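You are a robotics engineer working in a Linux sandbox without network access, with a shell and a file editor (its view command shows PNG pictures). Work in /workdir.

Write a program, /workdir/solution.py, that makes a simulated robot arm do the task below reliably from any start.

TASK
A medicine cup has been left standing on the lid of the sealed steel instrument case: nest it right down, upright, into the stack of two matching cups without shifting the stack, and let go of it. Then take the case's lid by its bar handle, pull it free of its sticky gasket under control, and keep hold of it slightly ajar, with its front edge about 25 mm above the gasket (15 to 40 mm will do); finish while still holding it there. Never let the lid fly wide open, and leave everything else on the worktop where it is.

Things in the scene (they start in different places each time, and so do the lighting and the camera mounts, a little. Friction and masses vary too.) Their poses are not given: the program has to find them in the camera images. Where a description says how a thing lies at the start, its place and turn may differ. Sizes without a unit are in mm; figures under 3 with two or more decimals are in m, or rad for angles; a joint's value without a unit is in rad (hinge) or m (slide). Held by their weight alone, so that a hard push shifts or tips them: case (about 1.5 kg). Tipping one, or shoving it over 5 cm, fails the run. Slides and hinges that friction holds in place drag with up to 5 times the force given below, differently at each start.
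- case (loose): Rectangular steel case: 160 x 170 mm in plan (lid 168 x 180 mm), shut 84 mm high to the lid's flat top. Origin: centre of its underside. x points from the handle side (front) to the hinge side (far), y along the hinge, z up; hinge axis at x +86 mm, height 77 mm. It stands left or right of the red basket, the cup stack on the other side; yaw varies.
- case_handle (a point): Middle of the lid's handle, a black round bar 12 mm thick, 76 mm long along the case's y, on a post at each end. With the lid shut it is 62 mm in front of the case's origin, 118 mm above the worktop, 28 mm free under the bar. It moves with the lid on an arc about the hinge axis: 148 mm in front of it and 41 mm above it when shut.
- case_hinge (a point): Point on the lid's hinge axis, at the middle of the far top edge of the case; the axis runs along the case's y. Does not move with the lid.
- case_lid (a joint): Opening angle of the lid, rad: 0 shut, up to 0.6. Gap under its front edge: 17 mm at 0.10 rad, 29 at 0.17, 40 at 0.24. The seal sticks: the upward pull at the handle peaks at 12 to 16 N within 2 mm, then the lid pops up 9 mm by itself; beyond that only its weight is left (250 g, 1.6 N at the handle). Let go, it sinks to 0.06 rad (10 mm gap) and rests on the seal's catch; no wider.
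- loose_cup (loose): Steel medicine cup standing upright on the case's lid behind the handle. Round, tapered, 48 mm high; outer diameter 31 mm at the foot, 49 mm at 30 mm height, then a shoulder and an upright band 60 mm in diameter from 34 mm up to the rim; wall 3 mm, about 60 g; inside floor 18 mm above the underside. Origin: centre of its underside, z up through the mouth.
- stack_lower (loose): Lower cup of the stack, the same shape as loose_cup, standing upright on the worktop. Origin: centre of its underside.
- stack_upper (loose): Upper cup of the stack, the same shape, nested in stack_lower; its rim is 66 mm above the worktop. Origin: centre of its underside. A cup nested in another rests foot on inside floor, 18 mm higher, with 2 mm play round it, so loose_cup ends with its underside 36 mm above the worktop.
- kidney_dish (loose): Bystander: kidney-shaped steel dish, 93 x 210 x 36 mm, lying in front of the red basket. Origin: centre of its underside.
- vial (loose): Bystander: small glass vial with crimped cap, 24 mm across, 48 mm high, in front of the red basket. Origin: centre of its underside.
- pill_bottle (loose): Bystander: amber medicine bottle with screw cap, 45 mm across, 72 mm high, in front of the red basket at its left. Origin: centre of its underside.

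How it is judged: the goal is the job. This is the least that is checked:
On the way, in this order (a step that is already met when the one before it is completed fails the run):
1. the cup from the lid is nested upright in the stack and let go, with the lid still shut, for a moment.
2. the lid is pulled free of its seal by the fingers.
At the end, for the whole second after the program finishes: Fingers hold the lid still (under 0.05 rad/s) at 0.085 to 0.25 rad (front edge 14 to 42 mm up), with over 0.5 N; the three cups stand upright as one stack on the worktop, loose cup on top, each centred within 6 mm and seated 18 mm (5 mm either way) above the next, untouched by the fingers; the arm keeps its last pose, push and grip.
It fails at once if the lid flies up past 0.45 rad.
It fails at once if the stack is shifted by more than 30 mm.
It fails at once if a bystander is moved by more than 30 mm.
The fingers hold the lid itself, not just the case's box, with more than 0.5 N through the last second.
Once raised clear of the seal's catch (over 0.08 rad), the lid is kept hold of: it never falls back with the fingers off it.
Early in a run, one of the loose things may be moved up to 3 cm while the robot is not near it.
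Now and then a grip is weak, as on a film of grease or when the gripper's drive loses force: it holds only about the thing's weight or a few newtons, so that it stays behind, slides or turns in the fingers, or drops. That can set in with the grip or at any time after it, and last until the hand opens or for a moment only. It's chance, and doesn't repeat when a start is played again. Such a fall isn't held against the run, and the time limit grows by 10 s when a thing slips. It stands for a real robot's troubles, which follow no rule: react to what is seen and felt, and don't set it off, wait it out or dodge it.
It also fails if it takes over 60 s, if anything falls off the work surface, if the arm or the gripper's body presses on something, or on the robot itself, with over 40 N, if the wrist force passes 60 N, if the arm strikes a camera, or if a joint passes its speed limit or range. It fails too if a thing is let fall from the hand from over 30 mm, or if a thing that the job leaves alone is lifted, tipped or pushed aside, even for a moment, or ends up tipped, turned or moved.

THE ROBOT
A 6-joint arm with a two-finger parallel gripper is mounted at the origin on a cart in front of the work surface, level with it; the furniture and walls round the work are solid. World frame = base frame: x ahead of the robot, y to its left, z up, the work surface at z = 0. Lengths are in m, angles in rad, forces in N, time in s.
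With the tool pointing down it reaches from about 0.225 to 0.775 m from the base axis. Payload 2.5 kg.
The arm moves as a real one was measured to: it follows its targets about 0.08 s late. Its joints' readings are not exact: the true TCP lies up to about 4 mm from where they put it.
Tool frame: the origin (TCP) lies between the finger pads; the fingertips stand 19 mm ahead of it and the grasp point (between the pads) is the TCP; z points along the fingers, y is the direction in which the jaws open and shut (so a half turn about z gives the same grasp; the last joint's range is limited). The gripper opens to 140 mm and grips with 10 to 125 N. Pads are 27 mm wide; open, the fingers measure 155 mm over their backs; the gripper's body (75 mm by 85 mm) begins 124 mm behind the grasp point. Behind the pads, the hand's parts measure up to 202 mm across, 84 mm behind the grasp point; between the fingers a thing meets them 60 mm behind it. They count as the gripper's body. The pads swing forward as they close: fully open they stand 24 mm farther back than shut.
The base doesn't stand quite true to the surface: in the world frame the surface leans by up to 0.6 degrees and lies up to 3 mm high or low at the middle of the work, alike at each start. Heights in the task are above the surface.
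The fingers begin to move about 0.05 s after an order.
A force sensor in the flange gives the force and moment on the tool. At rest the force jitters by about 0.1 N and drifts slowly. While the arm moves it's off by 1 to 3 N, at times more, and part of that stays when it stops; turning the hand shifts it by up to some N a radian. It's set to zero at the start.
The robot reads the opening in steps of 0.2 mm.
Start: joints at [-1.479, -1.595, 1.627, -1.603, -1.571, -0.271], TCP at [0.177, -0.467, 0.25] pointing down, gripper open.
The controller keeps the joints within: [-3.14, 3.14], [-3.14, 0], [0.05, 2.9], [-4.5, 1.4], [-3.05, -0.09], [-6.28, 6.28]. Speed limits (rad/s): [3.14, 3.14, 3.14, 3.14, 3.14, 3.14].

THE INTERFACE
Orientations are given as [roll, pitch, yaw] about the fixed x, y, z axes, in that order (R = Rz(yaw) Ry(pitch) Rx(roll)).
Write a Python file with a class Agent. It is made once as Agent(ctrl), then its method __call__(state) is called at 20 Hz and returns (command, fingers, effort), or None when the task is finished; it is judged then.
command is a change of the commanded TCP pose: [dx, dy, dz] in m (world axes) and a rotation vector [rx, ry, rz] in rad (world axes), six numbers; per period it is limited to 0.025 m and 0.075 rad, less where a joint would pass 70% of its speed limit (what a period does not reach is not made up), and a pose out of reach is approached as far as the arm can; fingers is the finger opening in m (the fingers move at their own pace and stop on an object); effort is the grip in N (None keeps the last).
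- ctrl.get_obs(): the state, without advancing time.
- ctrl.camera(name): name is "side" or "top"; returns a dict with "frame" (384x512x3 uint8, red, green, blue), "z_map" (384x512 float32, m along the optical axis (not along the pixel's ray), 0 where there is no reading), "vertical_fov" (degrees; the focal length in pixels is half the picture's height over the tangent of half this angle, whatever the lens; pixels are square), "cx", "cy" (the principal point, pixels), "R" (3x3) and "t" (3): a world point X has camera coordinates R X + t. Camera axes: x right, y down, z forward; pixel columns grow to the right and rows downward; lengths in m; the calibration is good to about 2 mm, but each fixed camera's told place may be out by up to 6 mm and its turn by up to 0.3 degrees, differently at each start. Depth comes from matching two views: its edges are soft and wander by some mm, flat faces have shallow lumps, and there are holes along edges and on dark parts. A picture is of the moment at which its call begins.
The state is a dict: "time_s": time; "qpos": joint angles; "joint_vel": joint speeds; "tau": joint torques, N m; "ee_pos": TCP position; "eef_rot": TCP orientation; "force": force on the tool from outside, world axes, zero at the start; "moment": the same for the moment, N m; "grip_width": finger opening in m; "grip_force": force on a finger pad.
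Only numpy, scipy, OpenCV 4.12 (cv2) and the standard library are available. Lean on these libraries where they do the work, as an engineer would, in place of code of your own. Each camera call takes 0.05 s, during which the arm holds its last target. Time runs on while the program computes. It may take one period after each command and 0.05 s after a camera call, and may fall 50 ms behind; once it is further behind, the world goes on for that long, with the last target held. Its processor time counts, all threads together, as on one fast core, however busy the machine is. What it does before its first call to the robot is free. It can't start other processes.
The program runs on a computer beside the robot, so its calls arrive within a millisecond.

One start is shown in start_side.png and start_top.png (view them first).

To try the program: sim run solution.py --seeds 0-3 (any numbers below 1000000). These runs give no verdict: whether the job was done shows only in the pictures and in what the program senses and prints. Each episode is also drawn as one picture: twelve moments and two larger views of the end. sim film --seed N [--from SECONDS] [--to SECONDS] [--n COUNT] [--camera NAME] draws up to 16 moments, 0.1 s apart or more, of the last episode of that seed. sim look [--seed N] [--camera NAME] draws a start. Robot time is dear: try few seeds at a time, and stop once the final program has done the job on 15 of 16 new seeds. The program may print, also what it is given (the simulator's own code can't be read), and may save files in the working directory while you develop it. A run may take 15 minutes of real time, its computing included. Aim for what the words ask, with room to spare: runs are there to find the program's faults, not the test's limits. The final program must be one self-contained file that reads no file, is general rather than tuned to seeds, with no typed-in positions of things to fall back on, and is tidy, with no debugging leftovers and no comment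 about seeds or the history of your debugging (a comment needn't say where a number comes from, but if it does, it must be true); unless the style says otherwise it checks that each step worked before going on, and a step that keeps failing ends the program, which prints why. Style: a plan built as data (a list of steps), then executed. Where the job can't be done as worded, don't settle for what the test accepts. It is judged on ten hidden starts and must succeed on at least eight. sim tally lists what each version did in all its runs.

View /workdir/start_side.png

View /workdir/start_top.png

```bash
cd /workdir; ls -la; sim --help; sim run --help; sim film --help; sim look --help; nproc; python3 -V; python3 -c "import matplotlib; print(matplotlib.__version__)"
```

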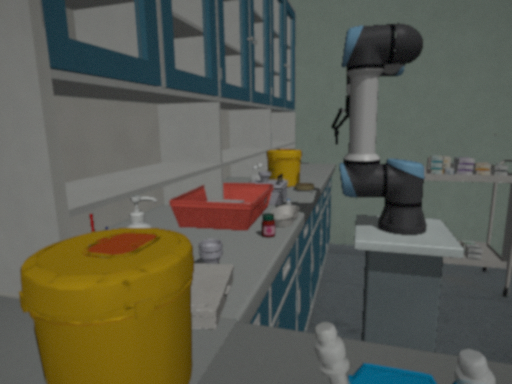

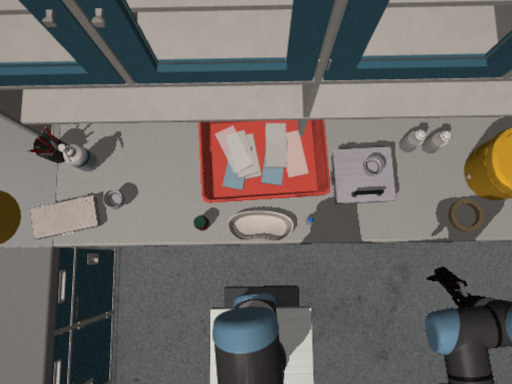

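```text
total 564
drwxr-xr-x  3 agent agent   4096 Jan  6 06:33 .
drwxr-xr-x 23 root  root    4096 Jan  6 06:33 ..
drwxr-xr-x  2 agent agent   4096 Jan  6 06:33 pics
-rw-r--r--  1 agent agent 265356 Jan  1  1970 start_side.png
-rw-r--r--  1 agent agent 296049 Jan  1  1970 start_top.png
usage: sim [-h] {run,look,film,tally} ...

positional arguments:
  {run,look,film,tally}

options:
  -h, --help            show this help message and exit
usage: sim run [-h] [--seeds SEEDS] [--film] program

positional arguments:
  program

options:
  -h, --help     show this help message and exit
  --seeds SEEDS
  --film
usage: sim film [-h] [--seed SEED] [--from START] [--to STOP] [--n N]
                [--camera CAMERA]

options:
  -h, --help       show this help message and exit
  --seed SEED
  --from START
  --to STOP
  --n N
  --camera CAMERA
usage: sim look [-h] [--seed SEED] [--camera CAMERA]

options:
  -h, --help       show this help message and exit
  --seed SEED
  --camera CAMERA
4
Python 3.13.15
Traceback (most recent call last):
  File "<string>", line 1, in <module>
    import matplotlib; print(matplotlib.__version__)
    ^^^^^^^^^^^^^^^^^
ModuleNotFoundError: No module named 'matplotlib'
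```

```bash
cd /workdir; mkdir -p data; cat > grab.py <<'E'
import numpy as np, pickle, time, os
class Agent:
    def __init__(s, ctrl):
        s.c=ctrl
    def __call__(s, st):
        d={'st':st,'top':[s.c.camera('top') for _ in range(4)],'side':[s.c.camera('side') for _ in range(2)]}
        n=len(os.listdir('/workdir/data'))
        pickle.dump(d,open('/workdir/data/g%02d.pkl'%n,'wb'))
        print(n,st)
        for k in('top','side'):
            c=d[k][0]; print(k,{a:b for a,b in c.items() if a not in('frame','z_map')}, -c['R'].T@c['t'])
        return None
E
sim run grab.py --seeds 0; sim look --seed 1; ls pics data; sim tally
```

```text
seed 0: ran (1.6 s)
  peaks (forces smoothed over 0.04 s; joint_speed as a share of its limit): {'wrist_N': 0.02, 'joint_speed': 0.0}
  printed:
    0 {'time_s': 0.0, 'qpos': array([-1.4793  , -1.5945  ,  1.6272  , -1.6035  , -1.5708  , -0.271308]), 'joint_vel': array([ 1.16923331e-03, -5.46211215e-04, -1.98070232e-03, -1.26098220e-03,
           -1.87774505e-03,  3.27216007e-05]), 'tau': array([ 1.27207389e-01, -2.23440984e+01, -2.37180090e+01, -2.71015300e+00,
            1.71807533e-02,  2.11906531e-02]), 'ee_pos': array([ 0.17745231, -0.46746025,  0.25019886]), 'eef_rot': array([ 3.14158813e+00, -2.55445470e-06, -1.20799200e+00]), 'force': array([0., 0., 0.]), 'moment': array([-4.76335004e-05, -6.70218568e-04,  4.05422182e-04]), 'grip_force': 0.0, 'grip_width': 0.14007}
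    top {'vertical_fov': 47.69544007952361, 'cx': 257.8540244900513, 'cy': 185.87964741258727, 'R': array([[ 0.00261401, -0.99999324, -0.00258774],
           [-0.98856447, -0.00219394, -0.15078285],
           [ 0.15077615,  0.00295229, -0.98856352]]), 't': array([0.00525749, 0.53201084, 1.33176302])} [0.32511517 0.0024929  1.39676406]
    side {'vertical_fov': 57.84566790153546, 'cx': 254.74763647806765, 'cy': 191.1680163161494, 'R': array([[-0.95368616, -0.30068922, -0.00828826],
           [-0.05260292,  0.19384146, -0.97962157],
           [ 0.29616826, -0.93381555, -0.20068105]]), 't': array([0.47591101, 0.12375254, 1.18624206])} [0.10905224 1.22684422 0.36323143]
1 run
picture: /workdir/pics/look_1.png
data:
g00.pkl

pics:
look_1.png
version 1, grab.py: 1 runs, on seeds 0; peak wrist force 0 N, highest fall 0 mm, largest shift of a thing to be left alone 0 mm
The program as it stands hasn't run.
```

View /workdir/pics/look_1.png

```bash
cd /workdir; for s in 2 3 4 5 6 7 8 9; do sim look --seed $s --camera top; done; ls pics; python3 -c "
import cv2
print(cv2.imread('pics/look_2.png').shape)"
```

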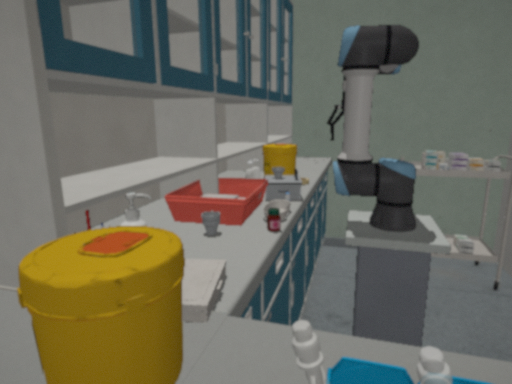

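```text
picture: /workdir/pics/look_2.png
picture: /workdir/pics/look_3.png
picture: /workdir/pics/look_4.png
picture: /workdir/pics/look_5.png
picture: /workdir/pics/look_6.png
picture: /workdir/pics/look_7.png
picture: /workdir/pics/look_8.png
picture: /workdir/pics/look_9.png
look_1.png
look_2.png
look_3.png
look_4.png
look_5.png
look_6.png
look_7.png
look_8.png
look_9.png
(384, 512, 3)
```

```bash
cd /workdir; python3 -c "
import cv2,numpy as np
ims=[cv2.resize(cv2.imread('pics/look_%d.png'%i)[80:280],None,fx=1.8,fy=1.8,interpolation=cv2.INTER_CUBIC) for i in range(2,10)]
cv2.imwrite('pics/m.png',np.vstack([np.hstack(ims[i:i+2]) for i in range(0,8,2)]))"
```

View /workdir/pics/m.png

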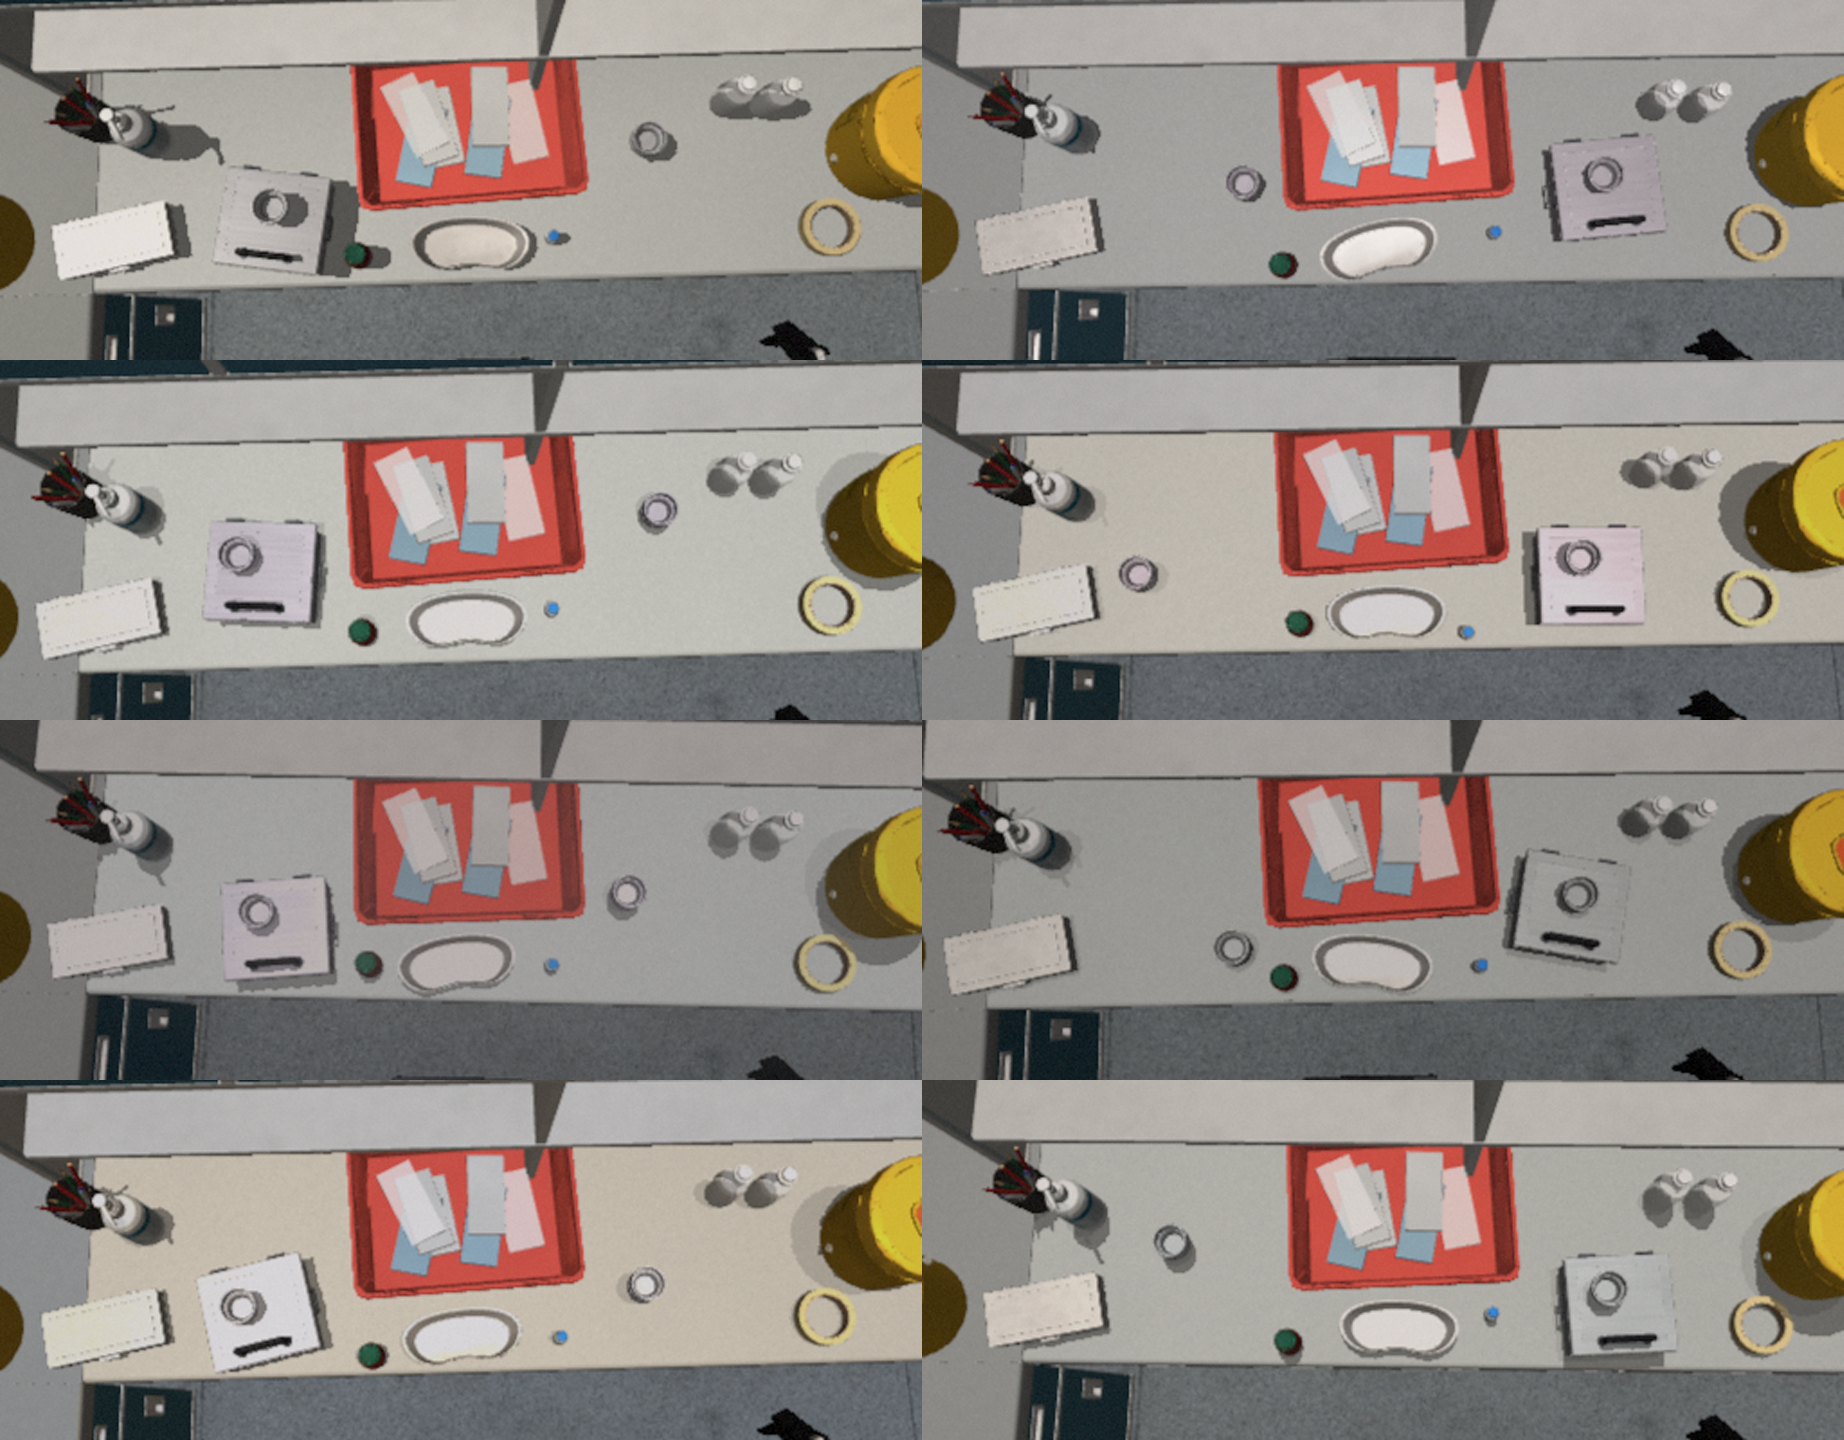

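```bash
cd /workdir; cat > u.py <<'E'
import numpy as np,cv2,pickle
def cloud(c,z=None):
    z=c['z_map'] if z is None else z
    f=192/np.tan(np.radians(c['vertical_fov'])/2)
    v,u=np.mgrid[:384,:512]
    P=np.stack([(u-c['cx'])/f*z,(v-c['cy'])/f*z,z],-1)
    return (P-c['t'])@c['R']
def hv(P,z,lo=-.01,hi=.15):
    im=cv2.applyColorMap(np.clip((P[...,2]-lo)/(hi-lo)*255,0,255).astype('u1'),cv2.COLORMAP_TURBO); im[z==0]=0; return im
E
python3 -c "
from u import *
d=pickle.load(open('data/g00.pkl','rb'))
c=d['top'][0];P=cloud(c)
a=hv(P,c['z_map'])[80:280]; b=c['frame'][80:280,:,::-1]
cv2.imwrite('pics/m.png',cv2.resize(np.vstack([a,b]),None,fx=3.5,fy=3.5,interpolation=cv2.INTER_NEAREST))
rows=[]
for (x0,y0) in[(325,135),(75,160)]:
  r=[c['frame'][y0:y0+80,x0:x0+80,::-1]]+[hv(cloud(k),k['z_map'])[y0:y0+80,x0:x0+80] for k in d['top'][:3]]
  rows.append(np.hstack(r))
cv2.imwrite('pics/m2.png',cv2.resize(np.vstack(rows),None,fx=6,fy=6,interpolation=cv2.INTER_NEAREST))
np.set_printoptions(precision=3,suppress=True,linewidth=200)
print(P[20:260:6,250]); 
print(np.abs(d['top'][0]['frame'].astype(float)-d['top'][1]['frame']).mean())
z0,z1=d['top'][0]['z_map'],d['top'][1]['z_map'];m=(z0>0)&(z1>0);print(np.percentile(np.abs(z0-z1)[m],[50,90]))
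c=d['side'][0];P=cloud(c)
cv2.imwrite('pics/m3.png',cv2.resize(np.hstack([hv(P,c['z_map'],0,.6),c['frame'][...,::-1]]),None,fx=1.8,fy=1.8,interpolation=cv2.INTER_NEAREST))
"
```

View /workdir/pics/m.png

View /workdir/pics/m2.png

View /workdir/pics/m3.png

```text
[[ 0.854  0.024  0.465]
 [ 0.839  0.024  0.465]
 [ 0.824  0.024  0.465]
 [ 0.81   0.024  0.464]
 [ 0.798  0.024  0.459]
 [ 0.782  0.024  0.462]
 [ 0.738  0.023  0.525]
 [ 0.721  0.022  0.532]
 [ 0.71   0.022  0.526]
 [ 0.709  0.023  0.497]
 [ 0.709  0.024  0.464]
 [ 0.797  0.029  0.207]
 [ 0.784  0.03   0.193]
 [ 0.766  0.029  0.193]
 [ 0.748  0.029  0.193]
 [ 0.729  0.029  0.195]
 [ 0.711  0.029  0.194]
 [ 0.752  0.033  0.005]
 [ 0.733  0.033 -0.003]
 [ 0.706  0.033  0.021]
 [ 0.685  0.032  0.025]
 [ 0.664  0.032  0.029]
 [ 0.643  0.032  0.034]
 [ 0.62   0.032  0.048]
 [ 0.602  0.032  0.042]
 [ 0.586  0.032  0.027]
 [ 0.567  0.032  0.019]
 [ 0.551  0.032 -0.002]
 [ 0.531  0.032 -0.001]
 [ 0.505  0.031  0.047]
 [ 0.49   0.032  0.019]
 [ 0.472  0.032  0.007]
 [ 0.452  0.032  0.006]
 [ 0.433  0.032  0.005]
 [ 0.414  0.031  0.006]
 [ 0.395  0.031  0.004]
 [ 0.376  0.031  0.012]
 [ 0.325  0.002  1.397]
 [ 0.346  0.048 -0.832]
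 [ 0.316  0.048 -0.824]]
1.7810770670572917
[0.003 0.011]
```

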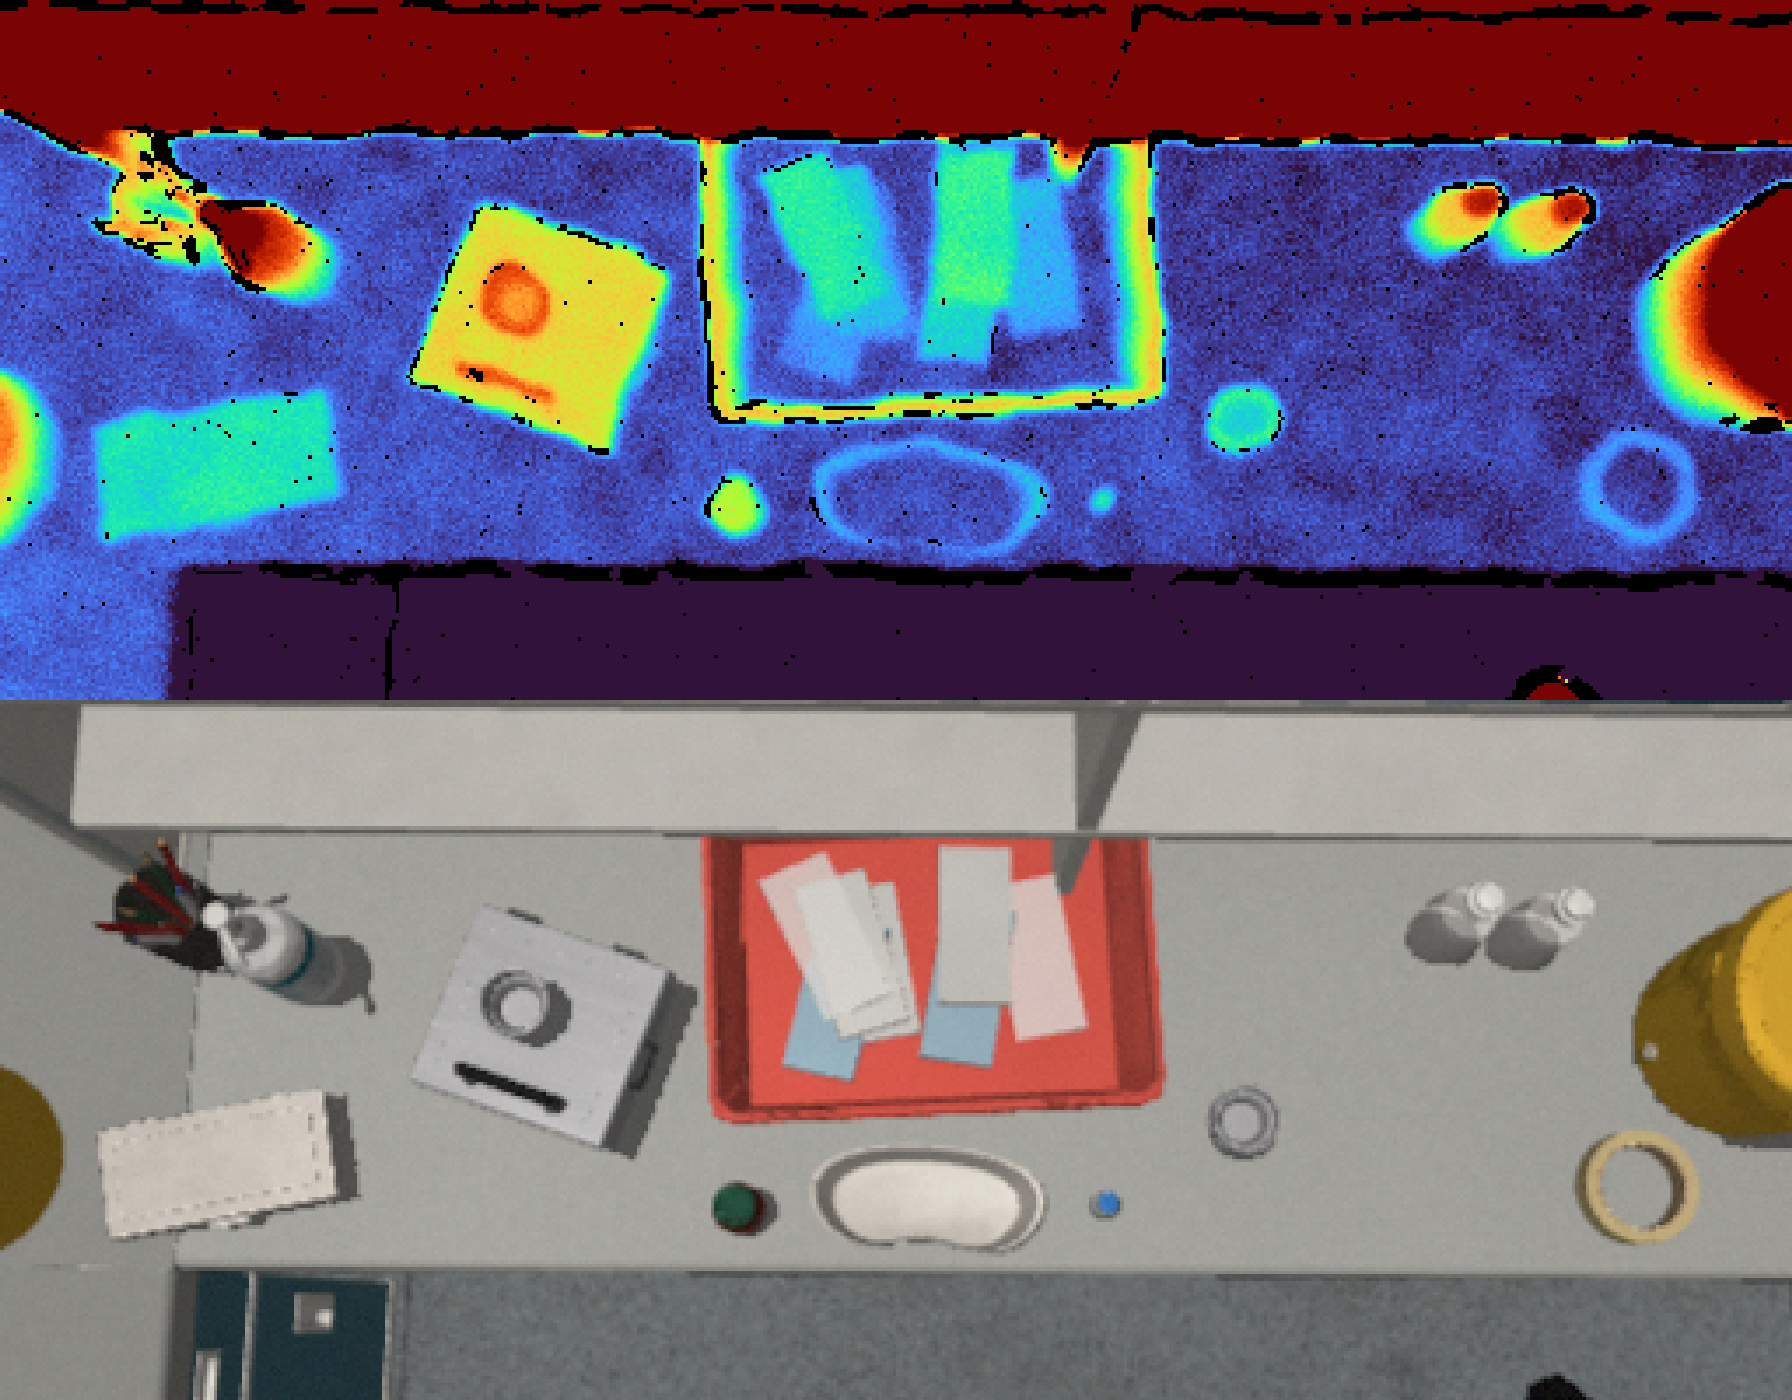

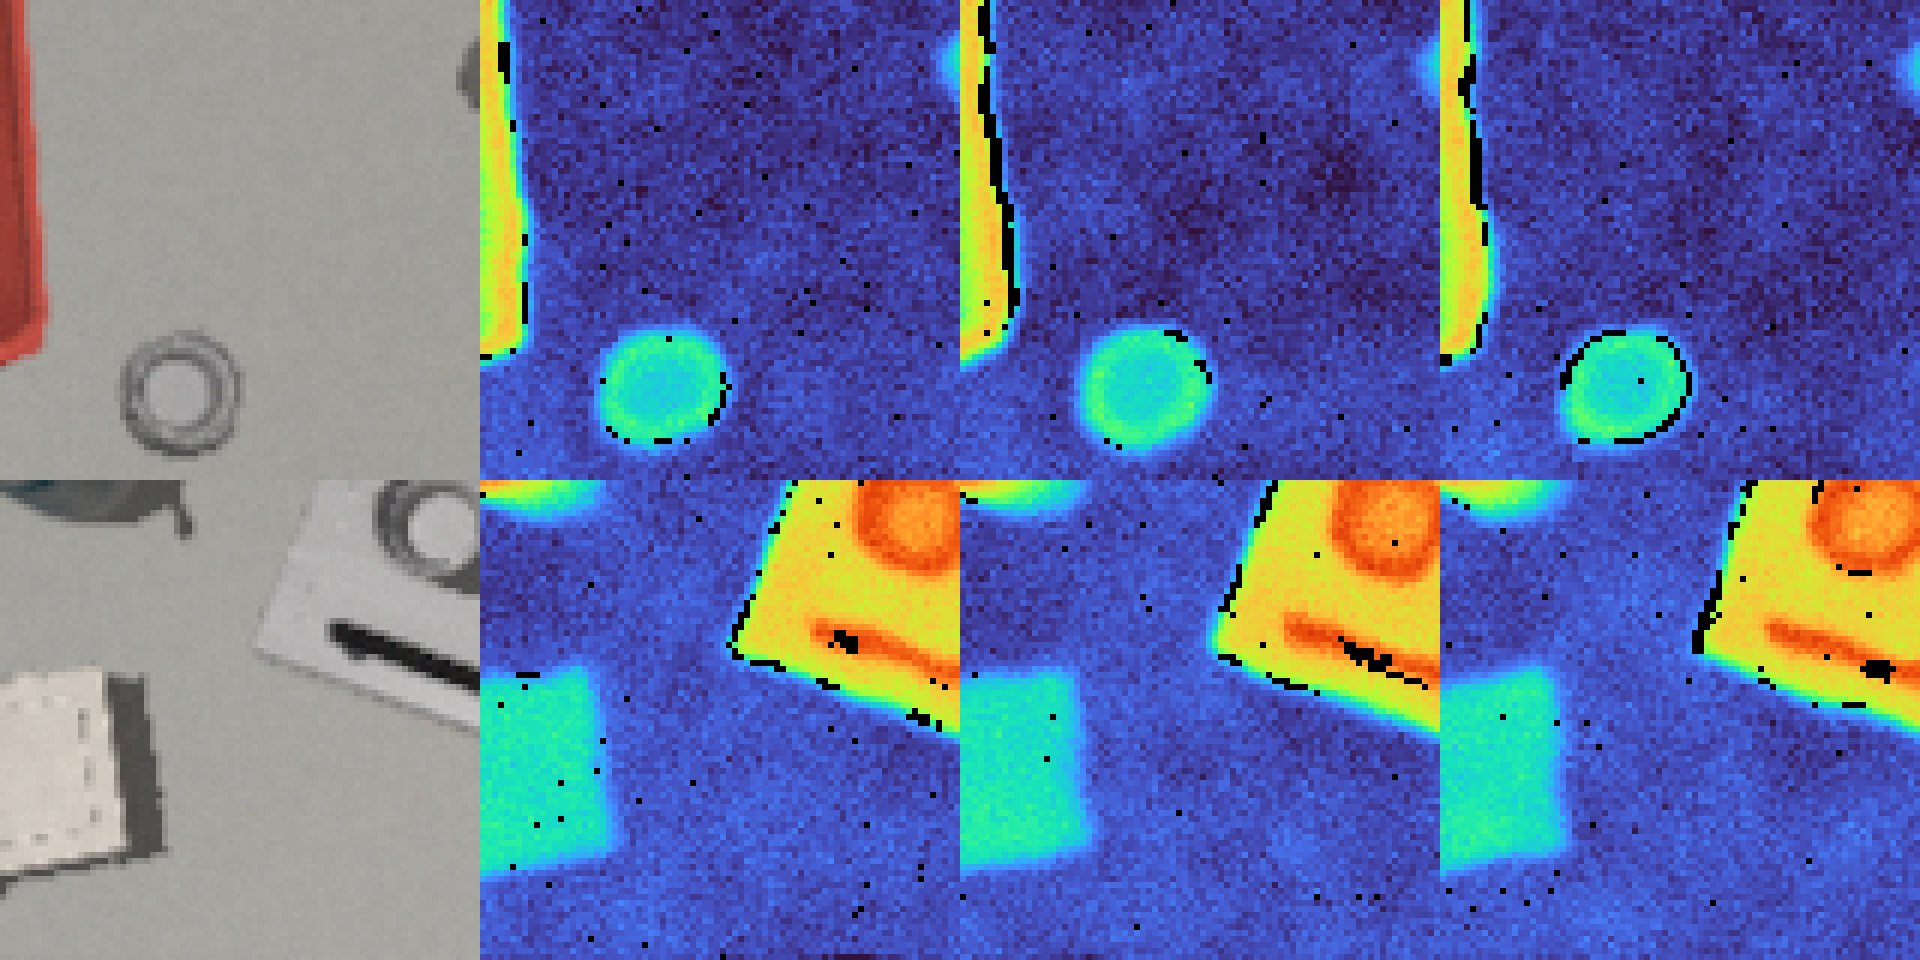

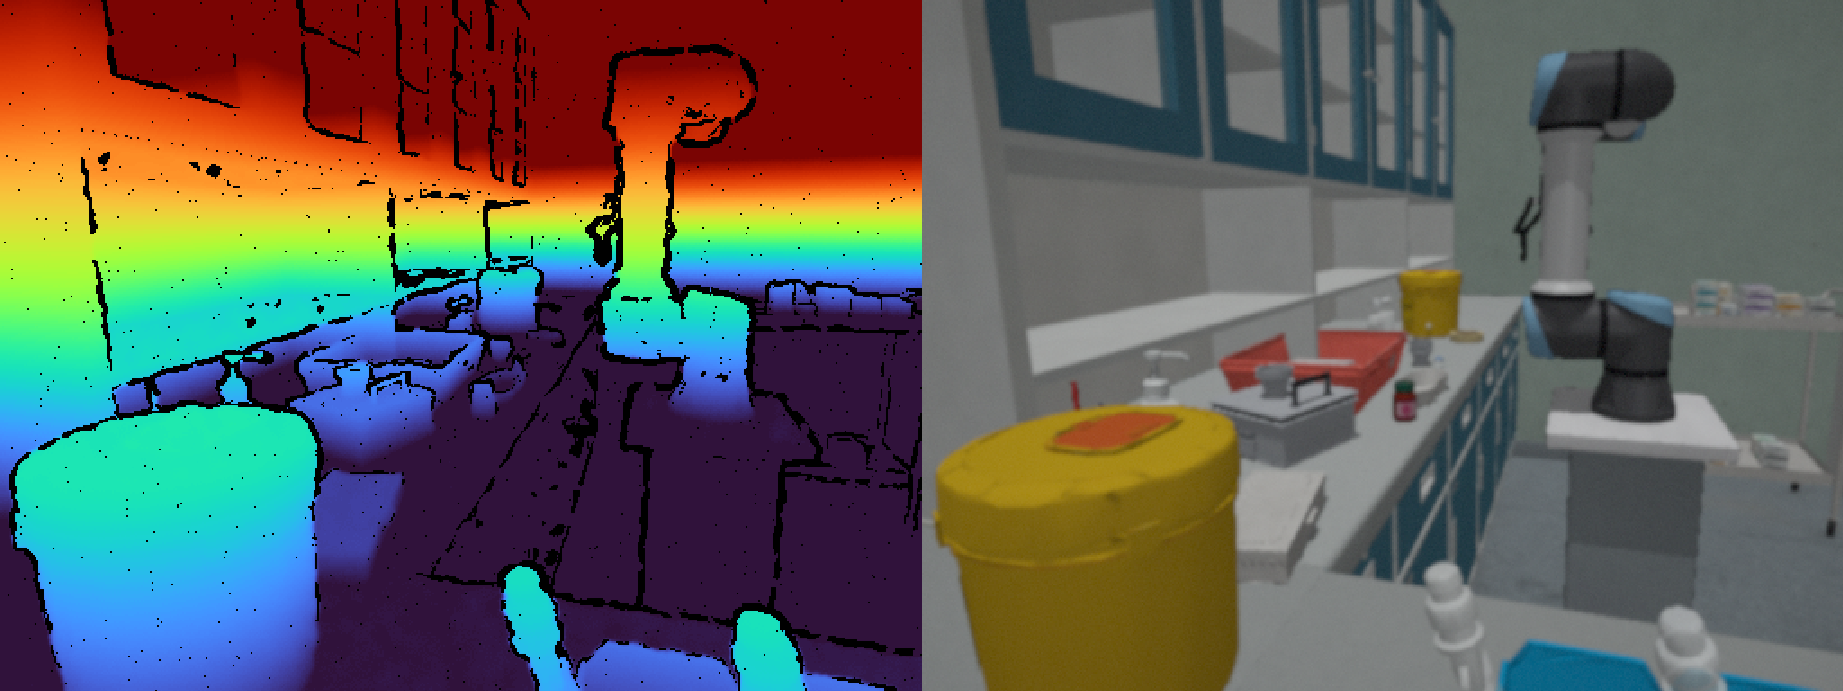

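```bash
cd /workdir; sed -i '/print/d; /for k in/d' grab.py; cat grab.py; for s in 1 2 3 4 5 6 7 8 9; do sim run grab.py --seeds $s | head -1; done; ls data
python3 -c "
from u import *
import glob
for f in sorted(glob.glob('data/g*.pkl')):
  d=pickle.load(open(f,'rb'));c=d['top'][0]
  z=np.median([k['z_map'] for k in d['top']],0);P=cloud(c,z)
  m=(z>0)&(abs(P[...,2])<.015)&(P[...,0]>.39)&(P[...,0]<.72)&(abs(P[...,1])<.6)
  Q=P[m]
  for i in range(3):
    A=np.c_[Q[:,0]-.55,Q[:,1],np.ones(len(Q))];w=np.linalg.lstsq(A,Q[:,2])[0];r=Q[:,2]-A@w;Q=Q[abs(r)<2.5*r.std()]
  print(f,(w*1000).round(1),r.std().round(4),(-c['R'].T@c['t']).round(3),round(c['vertical_fov'],2))
"
```

```text
import numpy as np, pickle, time, os
class Agent:
    def __init__(s, ctrl):
        s.c=ctrl
    def __call__(s, st):
        d={'st':st,'top':[s.c.camera('top') for _ in range(4)],'side':[s.c.camera('side') for _ in range(2)]}
        n=len(os.listdir('/workdir/data'))
        pickle.dump(d,open('/workdir/data/g%02d.pkl'%n,'wb'))
        return None
seed 1: ran (1.6 s)
seed 2: ran (1.6 s)
seed 3: ran (1.6 s)
seed 4: ran (1.6 s)
seed 5: ran (1.6 s)
seed 6: ran (1.6 s)
seed 7: ran (1.6 s)
seed 8: ran (1.6 s)
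seed 9: ran (1.6 s)
g00.pkl
g01.pkl
g02.pkl
g03.pkl
g04.pkl
g05.pkl
g06.pkl
g07.pkl
g08.pkl
g09.pkl
data/g00.pkl [-7.1  5.1  1.9] 0.0025 [0.325 0.002 1.397] 47.7
data/g01.pkl [-7.   8.7 -0.5] 0.0026 [ 0.325 -0.008  1.392] 47.7
data/g02.pkl [-8.4  6.8  1. ] 0.0027 [ 0.311 -0.016  1.421] 47.7
data/g03.pkl [-9.6  0.9  5.6] 0.0025 [ 0.327 -0.016  1.416] 47.7
data/g04.pkl [ -6.3   3.7 -10. ] 0.0035 [ 0.327 -0.01   1.389] 47.7
data/g05.pkl [-9.   5.  -4.2] 0.0029 [ 0.302 -0.01   1.419] 47.7
data/g06.pkl [-5.4  1.4 10.6] 0.0022 [ 0.309 -0.029  1.42 ] 47.7
data/g07.pkl [-2.5  5.  10.5] 0.0021 [3.260e-01 1.000e-03 1.389e+00] 47.7
data/g08.pkl [-7.6  5.5  4.1] 0.0026 [ 0.3   -0.003  1.411] 47.7
data/g09.pkl [-8.9  4.5  8.2] 0.0024 [ 0.299 -0.015  1.416] 47.7
```

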